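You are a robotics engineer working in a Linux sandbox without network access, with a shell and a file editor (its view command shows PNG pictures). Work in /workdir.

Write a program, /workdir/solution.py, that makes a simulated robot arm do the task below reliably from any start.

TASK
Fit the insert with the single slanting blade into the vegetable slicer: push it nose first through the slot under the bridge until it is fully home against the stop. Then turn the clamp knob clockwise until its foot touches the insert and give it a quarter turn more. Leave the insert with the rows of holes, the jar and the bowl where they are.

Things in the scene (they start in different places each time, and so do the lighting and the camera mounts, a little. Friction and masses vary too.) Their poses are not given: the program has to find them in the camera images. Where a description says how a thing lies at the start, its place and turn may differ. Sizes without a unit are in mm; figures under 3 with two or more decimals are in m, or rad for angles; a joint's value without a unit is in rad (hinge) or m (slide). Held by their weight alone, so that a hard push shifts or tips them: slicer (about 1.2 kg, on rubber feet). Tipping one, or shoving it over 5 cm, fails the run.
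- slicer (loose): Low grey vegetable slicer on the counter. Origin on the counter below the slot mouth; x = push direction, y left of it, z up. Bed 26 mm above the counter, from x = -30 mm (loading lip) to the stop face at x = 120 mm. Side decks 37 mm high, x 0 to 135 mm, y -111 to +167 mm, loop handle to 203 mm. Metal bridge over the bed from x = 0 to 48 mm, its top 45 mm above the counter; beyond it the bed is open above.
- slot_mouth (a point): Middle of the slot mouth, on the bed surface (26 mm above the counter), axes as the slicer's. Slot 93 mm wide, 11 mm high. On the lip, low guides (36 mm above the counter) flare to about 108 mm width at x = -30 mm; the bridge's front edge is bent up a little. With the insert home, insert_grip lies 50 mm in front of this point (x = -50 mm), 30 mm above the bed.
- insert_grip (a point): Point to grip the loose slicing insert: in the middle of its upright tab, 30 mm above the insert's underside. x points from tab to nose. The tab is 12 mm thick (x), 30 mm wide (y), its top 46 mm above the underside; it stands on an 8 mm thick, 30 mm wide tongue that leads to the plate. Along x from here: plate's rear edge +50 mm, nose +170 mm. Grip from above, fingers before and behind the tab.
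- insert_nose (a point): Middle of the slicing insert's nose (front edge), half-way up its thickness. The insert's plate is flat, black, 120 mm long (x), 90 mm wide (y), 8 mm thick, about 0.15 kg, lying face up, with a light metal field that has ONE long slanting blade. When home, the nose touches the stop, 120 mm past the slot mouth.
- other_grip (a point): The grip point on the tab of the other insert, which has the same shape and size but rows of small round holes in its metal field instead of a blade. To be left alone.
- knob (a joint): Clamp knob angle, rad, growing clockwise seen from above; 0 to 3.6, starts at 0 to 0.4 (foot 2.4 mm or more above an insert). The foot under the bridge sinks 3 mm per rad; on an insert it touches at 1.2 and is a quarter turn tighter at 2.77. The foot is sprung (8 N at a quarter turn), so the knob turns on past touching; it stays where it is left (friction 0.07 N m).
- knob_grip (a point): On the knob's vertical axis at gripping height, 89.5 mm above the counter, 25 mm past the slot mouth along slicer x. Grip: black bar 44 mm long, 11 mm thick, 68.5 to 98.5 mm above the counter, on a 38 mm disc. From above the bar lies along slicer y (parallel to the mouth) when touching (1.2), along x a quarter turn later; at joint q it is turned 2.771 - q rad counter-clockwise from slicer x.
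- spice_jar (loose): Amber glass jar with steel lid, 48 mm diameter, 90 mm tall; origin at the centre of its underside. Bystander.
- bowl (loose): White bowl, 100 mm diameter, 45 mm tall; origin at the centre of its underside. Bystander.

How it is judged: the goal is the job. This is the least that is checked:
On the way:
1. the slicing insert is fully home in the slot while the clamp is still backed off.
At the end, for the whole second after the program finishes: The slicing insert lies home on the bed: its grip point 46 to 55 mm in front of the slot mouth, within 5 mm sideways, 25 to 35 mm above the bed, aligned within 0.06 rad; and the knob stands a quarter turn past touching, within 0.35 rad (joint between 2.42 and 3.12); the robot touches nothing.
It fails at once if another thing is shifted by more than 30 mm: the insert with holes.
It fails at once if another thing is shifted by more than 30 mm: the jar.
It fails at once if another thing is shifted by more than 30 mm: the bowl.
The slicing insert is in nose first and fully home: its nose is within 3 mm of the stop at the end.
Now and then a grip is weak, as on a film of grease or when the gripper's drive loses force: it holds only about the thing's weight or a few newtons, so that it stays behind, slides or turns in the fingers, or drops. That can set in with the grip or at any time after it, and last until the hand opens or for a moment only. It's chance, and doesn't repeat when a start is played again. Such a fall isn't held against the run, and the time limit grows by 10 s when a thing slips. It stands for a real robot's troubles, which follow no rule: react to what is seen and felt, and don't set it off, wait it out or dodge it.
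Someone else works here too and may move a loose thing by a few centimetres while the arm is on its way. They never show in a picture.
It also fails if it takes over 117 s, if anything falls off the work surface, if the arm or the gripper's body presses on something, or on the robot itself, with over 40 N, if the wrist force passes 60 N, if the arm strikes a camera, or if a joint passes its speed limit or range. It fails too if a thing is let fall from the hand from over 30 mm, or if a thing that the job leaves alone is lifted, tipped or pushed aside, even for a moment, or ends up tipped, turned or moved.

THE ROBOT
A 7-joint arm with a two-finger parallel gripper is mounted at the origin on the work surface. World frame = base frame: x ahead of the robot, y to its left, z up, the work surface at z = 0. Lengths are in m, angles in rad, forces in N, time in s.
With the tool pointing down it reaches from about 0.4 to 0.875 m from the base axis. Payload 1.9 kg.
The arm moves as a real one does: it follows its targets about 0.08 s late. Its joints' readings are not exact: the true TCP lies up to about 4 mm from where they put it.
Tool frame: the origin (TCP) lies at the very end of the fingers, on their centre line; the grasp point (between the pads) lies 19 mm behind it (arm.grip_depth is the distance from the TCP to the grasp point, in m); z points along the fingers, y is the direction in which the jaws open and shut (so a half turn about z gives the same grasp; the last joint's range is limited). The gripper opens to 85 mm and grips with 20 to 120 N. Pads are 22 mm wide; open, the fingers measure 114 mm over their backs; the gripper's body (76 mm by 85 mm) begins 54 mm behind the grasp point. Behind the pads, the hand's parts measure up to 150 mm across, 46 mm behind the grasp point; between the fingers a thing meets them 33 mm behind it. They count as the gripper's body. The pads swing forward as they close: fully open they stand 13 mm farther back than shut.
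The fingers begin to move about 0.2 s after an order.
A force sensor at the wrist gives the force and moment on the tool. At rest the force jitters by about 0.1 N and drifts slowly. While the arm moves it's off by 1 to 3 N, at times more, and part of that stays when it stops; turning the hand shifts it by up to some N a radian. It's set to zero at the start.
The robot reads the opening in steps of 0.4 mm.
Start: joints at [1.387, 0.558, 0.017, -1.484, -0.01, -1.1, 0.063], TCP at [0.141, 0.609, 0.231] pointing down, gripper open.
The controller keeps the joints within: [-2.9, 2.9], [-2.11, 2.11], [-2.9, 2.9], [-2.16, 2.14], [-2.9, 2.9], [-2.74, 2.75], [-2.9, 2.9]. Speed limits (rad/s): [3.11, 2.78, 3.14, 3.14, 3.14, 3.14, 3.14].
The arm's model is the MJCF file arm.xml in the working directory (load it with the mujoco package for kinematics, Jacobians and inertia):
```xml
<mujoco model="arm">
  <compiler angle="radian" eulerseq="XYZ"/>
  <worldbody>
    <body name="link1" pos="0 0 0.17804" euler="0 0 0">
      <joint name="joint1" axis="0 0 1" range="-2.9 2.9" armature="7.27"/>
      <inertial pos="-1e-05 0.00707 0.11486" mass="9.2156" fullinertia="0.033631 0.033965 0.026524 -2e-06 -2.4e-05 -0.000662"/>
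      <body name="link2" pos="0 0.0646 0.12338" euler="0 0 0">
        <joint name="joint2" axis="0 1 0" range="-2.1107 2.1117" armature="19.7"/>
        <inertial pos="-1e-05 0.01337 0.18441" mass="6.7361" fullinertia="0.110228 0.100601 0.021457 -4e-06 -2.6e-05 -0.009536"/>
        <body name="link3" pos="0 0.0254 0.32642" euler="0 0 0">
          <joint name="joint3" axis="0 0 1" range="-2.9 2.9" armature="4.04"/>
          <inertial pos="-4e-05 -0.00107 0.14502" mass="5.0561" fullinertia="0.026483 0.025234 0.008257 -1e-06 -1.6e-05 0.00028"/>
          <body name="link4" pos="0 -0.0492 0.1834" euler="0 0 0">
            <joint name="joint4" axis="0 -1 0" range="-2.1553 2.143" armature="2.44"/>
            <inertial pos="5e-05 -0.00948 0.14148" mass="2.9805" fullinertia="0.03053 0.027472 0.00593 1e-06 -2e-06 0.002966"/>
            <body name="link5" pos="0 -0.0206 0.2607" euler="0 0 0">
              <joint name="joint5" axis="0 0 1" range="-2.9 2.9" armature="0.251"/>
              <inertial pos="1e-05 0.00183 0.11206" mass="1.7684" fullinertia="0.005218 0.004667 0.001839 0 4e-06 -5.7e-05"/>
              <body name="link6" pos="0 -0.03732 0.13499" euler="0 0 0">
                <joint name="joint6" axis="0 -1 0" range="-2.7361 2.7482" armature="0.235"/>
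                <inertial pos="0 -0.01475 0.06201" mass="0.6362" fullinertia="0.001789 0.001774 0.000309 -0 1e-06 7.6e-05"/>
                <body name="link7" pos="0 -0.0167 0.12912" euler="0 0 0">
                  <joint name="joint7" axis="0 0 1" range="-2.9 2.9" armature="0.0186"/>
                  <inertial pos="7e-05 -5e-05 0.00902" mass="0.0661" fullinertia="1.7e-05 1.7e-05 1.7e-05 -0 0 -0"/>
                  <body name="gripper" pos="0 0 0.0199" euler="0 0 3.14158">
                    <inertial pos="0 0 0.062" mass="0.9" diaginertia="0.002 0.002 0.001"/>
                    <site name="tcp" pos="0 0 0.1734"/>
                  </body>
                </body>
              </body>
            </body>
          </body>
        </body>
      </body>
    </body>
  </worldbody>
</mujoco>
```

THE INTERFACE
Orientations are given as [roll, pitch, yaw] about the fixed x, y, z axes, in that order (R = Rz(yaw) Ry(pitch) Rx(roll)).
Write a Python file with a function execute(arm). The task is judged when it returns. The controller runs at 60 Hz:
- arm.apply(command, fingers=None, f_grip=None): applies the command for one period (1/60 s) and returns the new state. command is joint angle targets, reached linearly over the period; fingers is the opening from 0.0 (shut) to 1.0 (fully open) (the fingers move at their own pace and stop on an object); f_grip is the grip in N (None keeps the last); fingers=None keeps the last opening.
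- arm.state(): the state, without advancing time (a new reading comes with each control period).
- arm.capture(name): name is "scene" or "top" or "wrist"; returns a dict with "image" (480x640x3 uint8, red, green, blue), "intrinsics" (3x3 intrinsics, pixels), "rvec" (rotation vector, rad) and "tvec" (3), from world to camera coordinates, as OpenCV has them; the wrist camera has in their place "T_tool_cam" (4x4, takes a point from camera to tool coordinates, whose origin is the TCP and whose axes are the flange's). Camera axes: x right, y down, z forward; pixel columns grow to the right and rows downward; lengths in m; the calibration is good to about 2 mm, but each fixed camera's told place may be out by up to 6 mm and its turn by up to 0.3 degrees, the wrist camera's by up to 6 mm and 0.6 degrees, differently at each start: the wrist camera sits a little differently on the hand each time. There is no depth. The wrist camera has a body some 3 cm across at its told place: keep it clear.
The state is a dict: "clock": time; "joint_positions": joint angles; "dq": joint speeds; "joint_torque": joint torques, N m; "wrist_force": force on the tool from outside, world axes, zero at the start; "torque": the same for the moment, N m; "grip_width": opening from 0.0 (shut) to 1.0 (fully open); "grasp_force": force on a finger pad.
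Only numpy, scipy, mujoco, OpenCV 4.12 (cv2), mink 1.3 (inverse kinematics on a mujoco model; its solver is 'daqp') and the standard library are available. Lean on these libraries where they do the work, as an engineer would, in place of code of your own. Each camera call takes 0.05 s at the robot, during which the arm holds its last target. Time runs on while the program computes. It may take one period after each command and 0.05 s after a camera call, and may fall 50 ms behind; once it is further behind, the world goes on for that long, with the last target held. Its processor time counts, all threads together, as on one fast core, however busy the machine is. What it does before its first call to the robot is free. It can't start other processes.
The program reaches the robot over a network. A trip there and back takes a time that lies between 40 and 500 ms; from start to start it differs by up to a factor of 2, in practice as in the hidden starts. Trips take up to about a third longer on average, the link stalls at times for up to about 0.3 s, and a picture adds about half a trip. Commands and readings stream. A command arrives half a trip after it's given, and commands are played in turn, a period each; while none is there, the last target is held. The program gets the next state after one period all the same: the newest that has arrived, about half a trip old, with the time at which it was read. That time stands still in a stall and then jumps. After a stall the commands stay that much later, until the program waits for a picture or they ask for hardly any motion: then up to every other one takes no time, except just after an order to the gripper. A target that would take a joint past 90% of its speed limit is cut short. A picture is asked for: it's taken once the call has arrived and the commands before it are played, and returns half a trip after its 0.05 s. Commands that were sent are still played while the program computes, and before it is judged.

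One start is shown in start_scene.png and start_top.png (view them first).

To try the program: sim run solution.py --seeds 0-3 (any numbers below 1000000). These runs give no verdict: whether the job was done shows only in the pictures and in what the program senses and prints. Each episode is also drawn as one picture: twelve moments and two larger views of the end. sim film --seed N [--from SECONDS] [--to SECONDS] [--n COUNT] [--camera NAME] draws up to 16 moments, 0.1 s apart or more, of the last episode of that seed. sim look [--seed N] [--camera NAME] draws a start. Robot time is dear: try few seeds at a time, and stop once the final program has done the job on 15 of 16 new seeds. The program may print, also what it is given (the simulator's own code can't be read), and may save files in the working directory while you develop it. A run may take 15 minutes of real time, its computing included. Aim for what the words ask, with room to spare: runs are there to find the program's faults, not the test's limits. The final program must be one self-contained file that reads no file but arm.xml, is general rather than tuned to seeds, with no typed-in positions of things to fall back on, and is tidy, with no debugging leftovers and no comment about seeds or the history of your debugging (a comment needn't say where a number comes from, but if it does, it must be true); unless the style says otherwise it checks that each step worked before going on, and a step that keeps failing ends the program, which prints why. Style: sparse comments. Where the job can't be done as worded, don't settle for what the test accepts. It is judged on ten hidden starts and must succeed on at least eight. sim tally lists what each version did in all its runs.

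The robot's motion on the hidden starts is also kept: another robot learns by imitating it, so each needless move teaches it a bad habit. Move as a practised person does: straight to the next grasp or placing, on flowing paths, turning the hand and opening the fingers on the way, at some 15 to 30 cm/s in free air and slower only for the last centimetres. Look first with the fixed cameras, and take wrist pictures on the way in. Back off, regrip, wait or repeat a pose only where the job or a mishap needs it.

View /workdir/start_scene.png

View /workdir/start_top.png

```bash
cd /workdir; ls -la; cat arm.xml | head -5; sim --help; sim run --help; sim look --help; sim film --help; nproc; python -V
```

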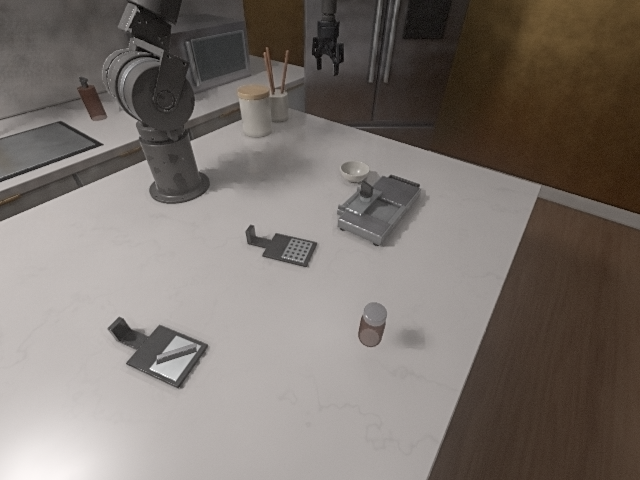

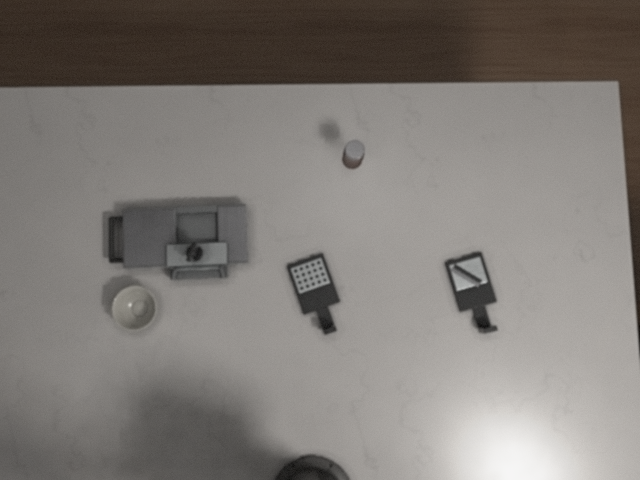

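```text
total 716
drwxr-xr-x  3 agent agent   4096 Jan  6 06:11 .
drwxr-xr-x 23 root  root    4096 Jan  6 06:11 ..
-rw-r--r--  1 agent agent   2421 Jan  1  1970 arm.xml
drwxr-xr-x  2 agent agent   4096 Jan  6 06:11 pics
-rw-r--r--  1 agent agent 371798 Jan  1  1970 start_scene.png
-rw-r--r--  1 agent agent 341201 Jan  1  1970 start_top.png
<mujoco model="arm">
  <compiler angle="radian" eulerseq="XYZ"/>
  <worldbody>
    <body name="link1" pos="0 0 0.17804" euler="0 0 0">
      <joint name="joint1" axis="0 0 1" range="-2.9 2.9" armature="7.27"/>
usage: sim [-h] {run,look,film,tally} ...

positional arguments:
  {run,look,film,tally}

options:
  -h, --help            show this help message and exit
usage: sim run [-h] [--seeds SEEDS] [--film] program

positional arguments:
  program

options:
  -h, --help     show this help message and exit
  --seeds SEEDS
  --film
usage: sim look [-h] [--seed SEED] [--camera CAMERA]

options:
  -h, --help       show this help message and exit
  --seed SEED
  --camera CAMERA
usage: sim film [-h] [--seed SEED] [--from START] [--to STOP] [--n N]
                [--camera CAMERA]

options:
  -h, --help       show this help message and exit
  --seed SEED
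  --from START
  --to STOP
  --n N
  --camera CAMERA
4
Python 3.13.15
```

```bash
cd /workdir; for s in 0 1 2 3; do sim look --seed $s; done; sim look --seed 0 --camera wrist; ls pics; sim tally
```

```text
picture: /workdir/pics/look_1.png
picture: /workdir/pics/look_2.png
picture: /workdir/pics/look_3.png
picture: /workdir/pics/look_4.png
picture: /workdir/pics/look_5.png
look_1.png
look_2.png
look_3.png
look_4.png
look_5.png
no runs yet
```

View /workdir/pics/look_1.png

View /workdir/pics/look_2.png

View /workdir/pics/look_5.png

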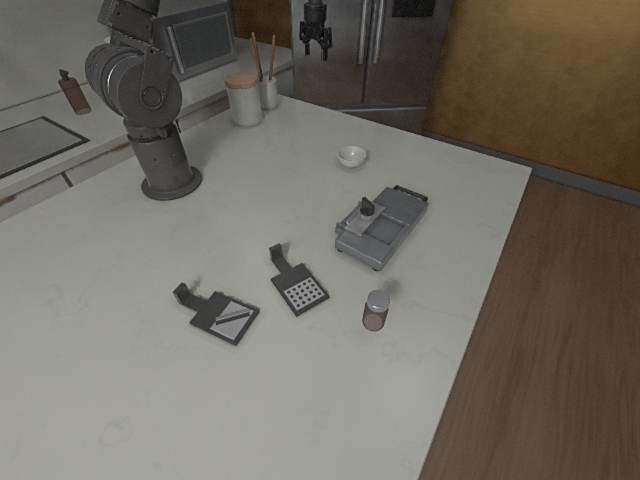

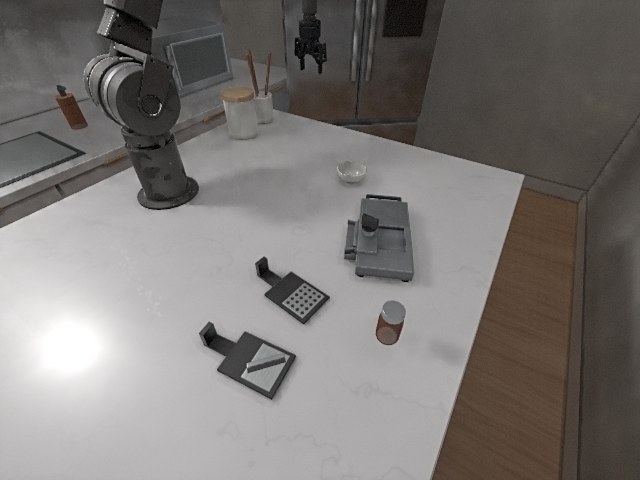

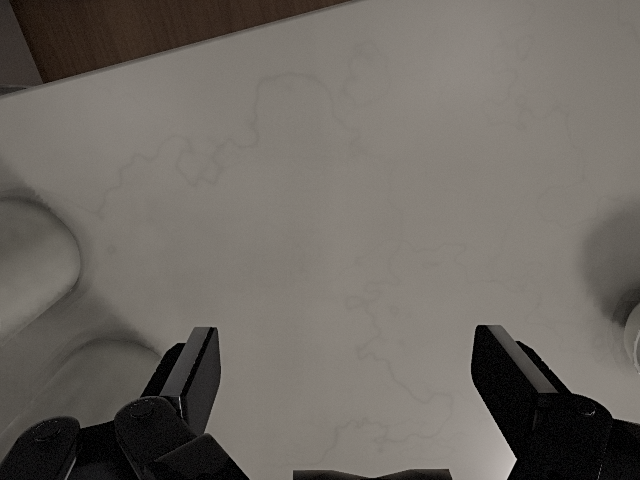

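```bash
cd /workdir; mkdir -p data dev; cat > dev/grab.py <<'E'
import pickle, time, os, glob, numpy as np
def execute(arm):
    s=arm.state()
    d={'s':s}
    for n in ['top','scene','wrist']:
        d[n]=arm.capture(n); print(n, arm.state()['clock'])
    n=len(glob.glob('/workdir/data/g*.pkl'))
    import hashlib
    h=hashlib.md5(d['top']['tvec'].tobytes() if hasattr(d['top']['tvec'],'tobytes') else str(d['top']['tvec']).encode()).hexdigest()[:6]
    pickle.dump(d,open(f'/workdir/data/g_{h}.pkl','wb'))
    print(h, s)
    for n in ['top','scene','wrist']:
        print({k:np.round(v,4).tolist() for k,v in d[n].items() if k!='image'})
E
sim run dev/grab.py --seeds 0-1
for s in $(seq 0 15); do sim look --seed $s --camera top; done >/dev/null; ls pics data
```

```text
seed 0: ran (2.19 s)
  peaks (forces smoothed over 0.04 s; joint_speed as a share of its limit): {'wrist_N': 0.08, 'joint_speed': 0.0}
  printed:
    top 0.2167
    scene 0.5167
    wrist 0.8083
    c18e4a {'clock': 0.0, 'joint_positions': array([ 1.38718934,  0.55886475,  0.01741385, -1.48482314, -0.01020645,
           -1.09962306,  0.06261821]), 'dq': array([-0.00203592, -0.00196199, -0.00190475, -0.00058951,  0.00111151,
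            0.00218236,  0.00024359]), 'joint_torque': array([-3.16920923e-02, -7.70064390e+01, -2.45334618e+00,  1.97158766e+01,
           -7.27749850e-01, -9.70470729e-03,  2.24035408e-02]), 'wrist_force': array([0., 0., 0.]), 'torque': array([-0.0026917 , -0.00174109, -0.00404874]), 'grasp_force': 0.0, 'grip_width': 1.0008196721311473}
    {'intrinsics': [[535.6295, 0.0, 315.2977], [0.0, 535.6295, 240.3258], [0.0, 0.0, 1.0]], 'rvec': [2.1424, -2.1579, 0.1529], 'tvec': [-0.0074, 0.5828, 1.141]}
    {'intrinsics': [[318.4908, 0.0, 318.3557], [0.0, 318.4908, 237.7259], [0.0, 0.0, 1.0]], 'rvec': [2.2801, 0.6941, -0.2827], 'tvec': [-0.4705, -0.1717, 1.0344]}
    {'intrinsics': [[432.7403, 0.0, 314.5313], [0.0, 432.7403, 235.5491], [0.0, 0.0, 1.0]], 'T_tool_cam': [[-0.0015, -0.9529, -0.3033, 0.0758], [1.0, -0.0016, 0.0, -0.0092], [-0.0005, -0.3033, 0.9529, -0.1427], [0.0, 0.0, 0.0, 1.0]]}
seed 1: ran (2.55 s)
  peaks (forces smoothed over 0.04 s; joint_speed as a share of its limit): {'wrist_N': 0.08, 'joint_speed': 0.0}
  printed:
    top 0.3
    scene 0.7083
    wrist 1.1333
    680990 {'clock': 0.0, 'joint_positions': array([ 1.38720111,  0.55887554,  0.01739744, -1.48483486, -0.01020313,
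           -1.09959193,  0.06259495]), 'dq': array([-0.00173917, -0.00120837,  0.00196686,  0.00116602,  0.00136624,
            0.00064202,  0.00082497]), 'joint_torque': array([-2.84233648e-02, -7.69821166e+01, -2.44165350e+00,  1.97448297e+01,
           -7.06083731e-01, -3.63187269e-04,  2.20227169e-02]), 'wrist_force': array([0., 0., 0.]), 'torque': array([ 0.00399534, -0.00914114,  0.0027045 ]), 'grasp_force': 0.0, 'grip_width': 1.0008196721311473}
    {'intrinsics': [[535.6295, 0.0, 315.2977], [0.0, 535.6295, 240.3258], [0.0, 0.0, 1.0]], 'rvec': [2.1214, -2.1648, 0.157], 'tvec': [0.015, 0.5786, 1.1592]}
    {'intrinsics': [[318.4908, 0.0, 318.3557], [0.0, 318.4908, 237.7259], [0.0, 0.0, 1.0]], 'rvec': [2.2288, 0.6575, -0.2817], 'tvec': [-0.4819, -0.1488, 1.022]}
    {'intrinsics': [[432.7403, 0.0, 314.5313], [0.0, 432.7403, 235.5491], [0.0, 0.0, 1.0]], 'T_tool_cam': [[-0.0015, -0.9529, -0.3033, 0.0758], [1.0, -0.0016, 0.0, -0.0092], [-0.0005, -0.3033, 0.9529, -0.1427], [0.0, 0.0, 0.0, 1.0]]}
2 run
data:
g_680990.pkl
g_c18e4a.pkl

pics:
look_1.png
look_10.png
look_11.png
look_12.png
look_13.png
look_14.png
look_15.png
look_16.png
look_17.png
look_18.png
look_19.png
look_2.png
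look_20.png
look_21.png
look_3.png
look_4.png
look_5.png
look_6.png
look_7.png
look_8.png
look_9.png
```

```bash
cd /workdir; python -c "
import cv2,numpy as np
ims=[cv2.imread(f'pics/look_{i}.png') for i in range(6,22)]
print(ims[0].shape)
ims=[cv2.resize(i,(480,360),interpolation=cv2.INTER_AREA) for i in ims]
cv2.imwrite('pics/m.png',np.vstack([np.hstack(ims[i*4:i*4+4]) for i in range(4)]))
"
```

View /workdir/pics/m.png

```text
(480, 640, 3)
```

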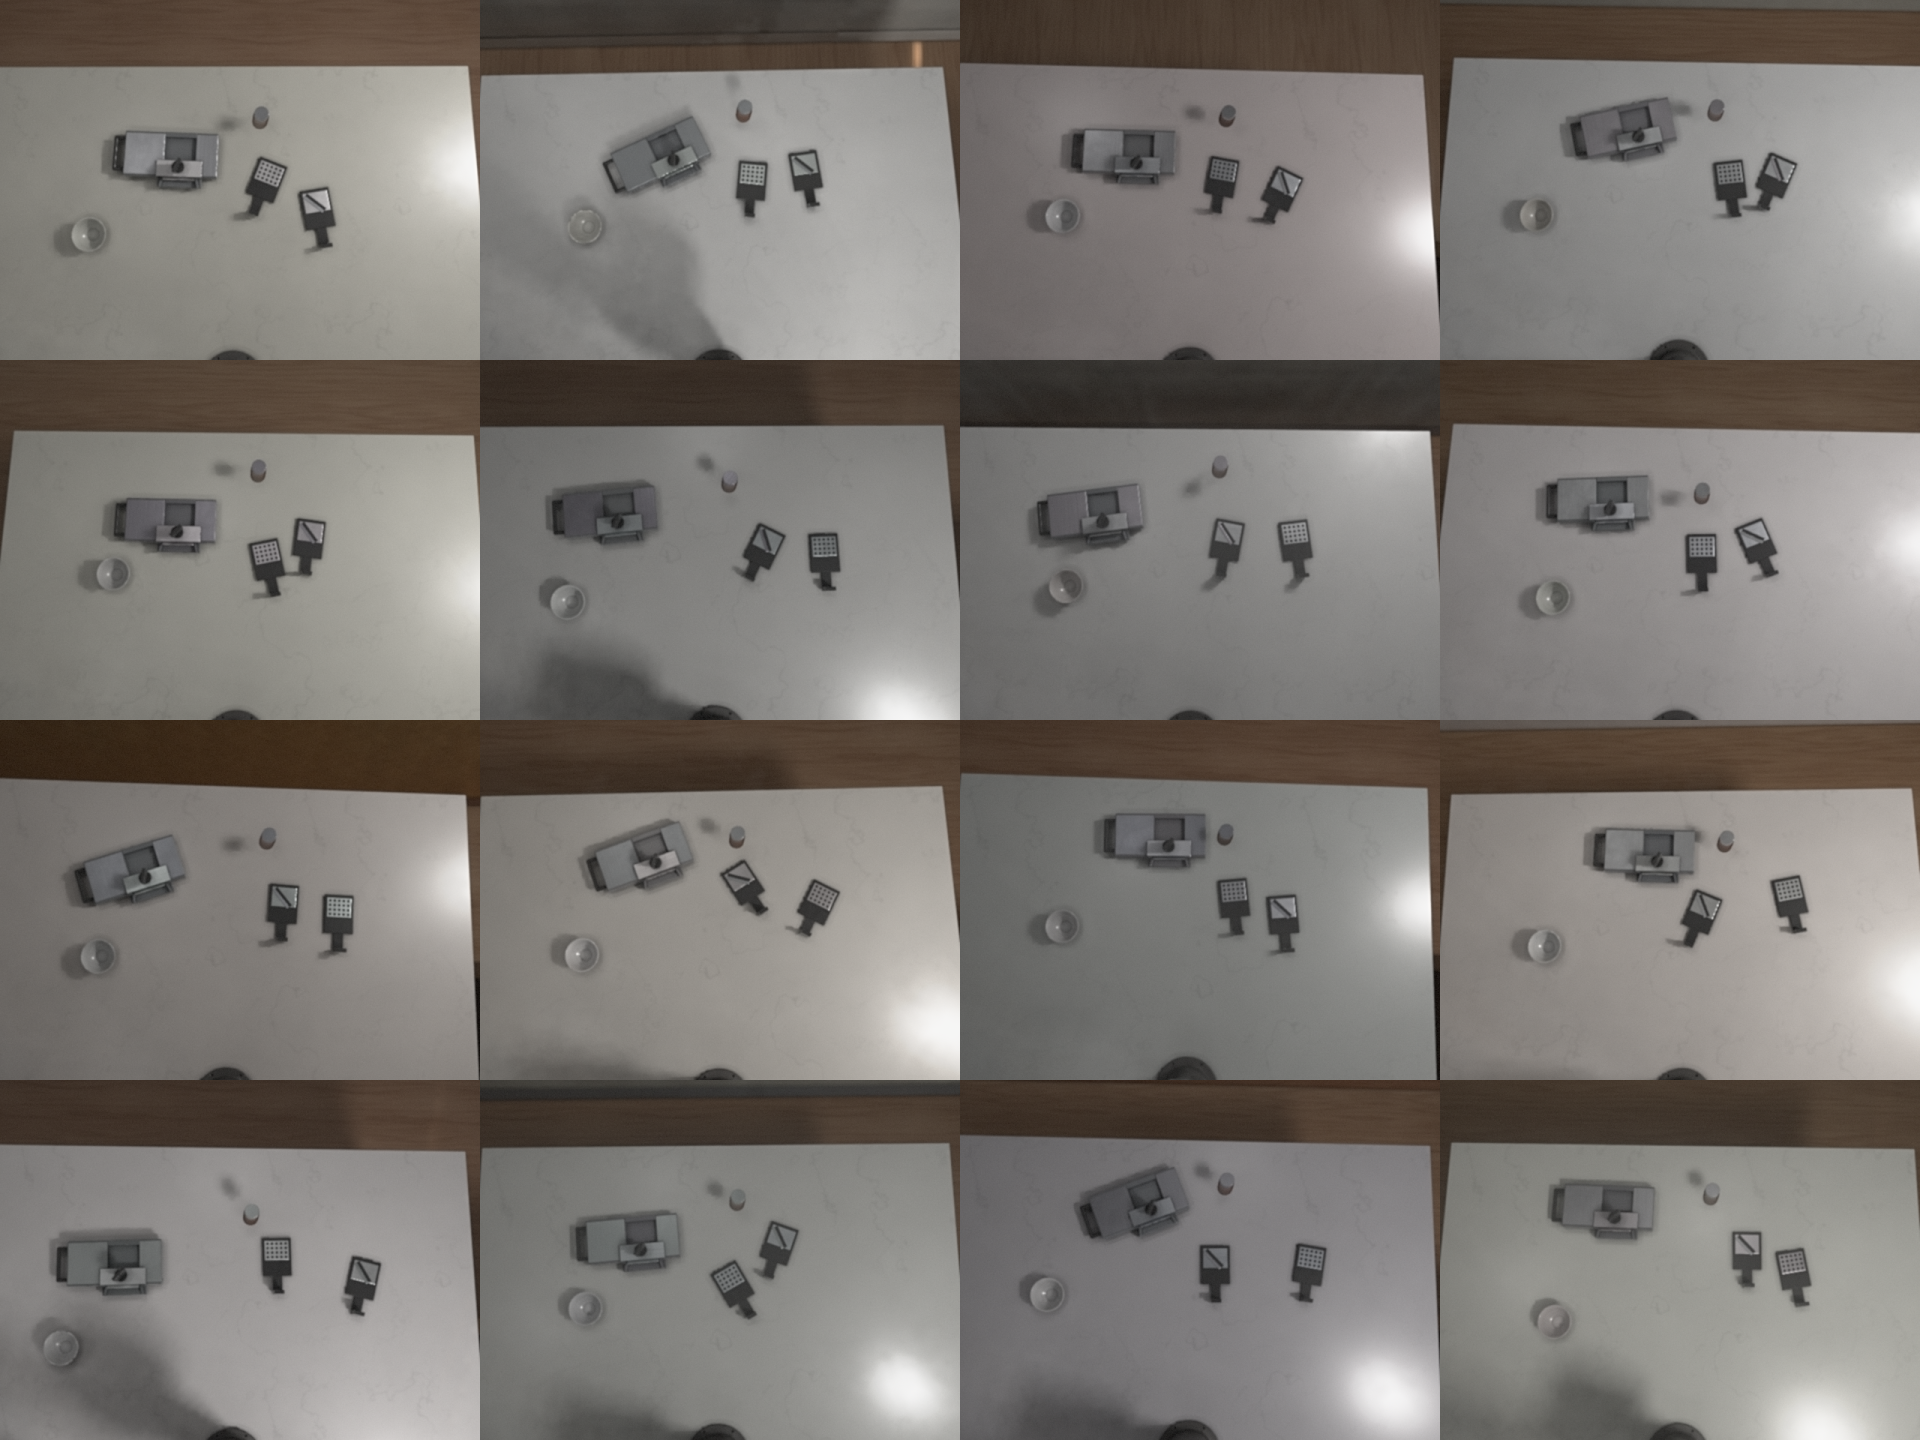

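```bash
cd /workdir; cat > dev/t.py <<'E'
import pickle,cv2,numpy as np,mujoco
d=pickle.load(open('data/g_c18e4a.pkl','rb'))
for n in ['top','scene']:
    c=d[n];R=cv2.Rodrigues(np.array(c['rvec']))[0];print(n,-R.T@c['tvec'])
c=d['top'];R=cv2.Rodrigues(np.array(c['rvec']))[0];K=np.array(c['intrinsics']);C=-R.T@c['tvec']
def bp(u,v,z):
    r=R.T@np.linalg.inv(K)@[u,v,1];return C+r*(z-C[2])/r[2]
print(bp(237,222,.095),bp(344,278,.046),bp(433,325,.046))
m=mujoco.MjModel.from_xml_path('arm.xml');D=mujoco.MjData(m);D.qpos[:]=d['s']['joint_positions'];mujoco.mj_forward(m,D);print(D.site_xpos,D.site_xmat.reshape(3,3))
cv2.imwrite('pics/a.png',cv2.resize(c['image'][140:350,120:480,::-1],None,fx=4,fy=4,interpolation=cv2.INTER_CUBIC))
E
python dev/t.py
```

View /workdir/pics/a.png

```text
top [ 0.41836626 -0.00821272  1.2110525 ]
scene [ 0.86220493 -0.44206079  0.61796941]
[0.61543807 0.15375406 0.095     ] [ 0.49884648 -0.07341927  0.046     ] [ 0.3964517 -0.2632572  0.046    ]
[[0.14038941 0.60868561 0.23041261]] [[ 2.24859868e-01  9.74391026e-01 -4.10379469e-04]
 [ 9.74389742e-01 -2.24860238e-01 -1.58254782e-03]
 [-1.63429842e-03 -4.40180519e-05 -9.99998664e-01]]
```

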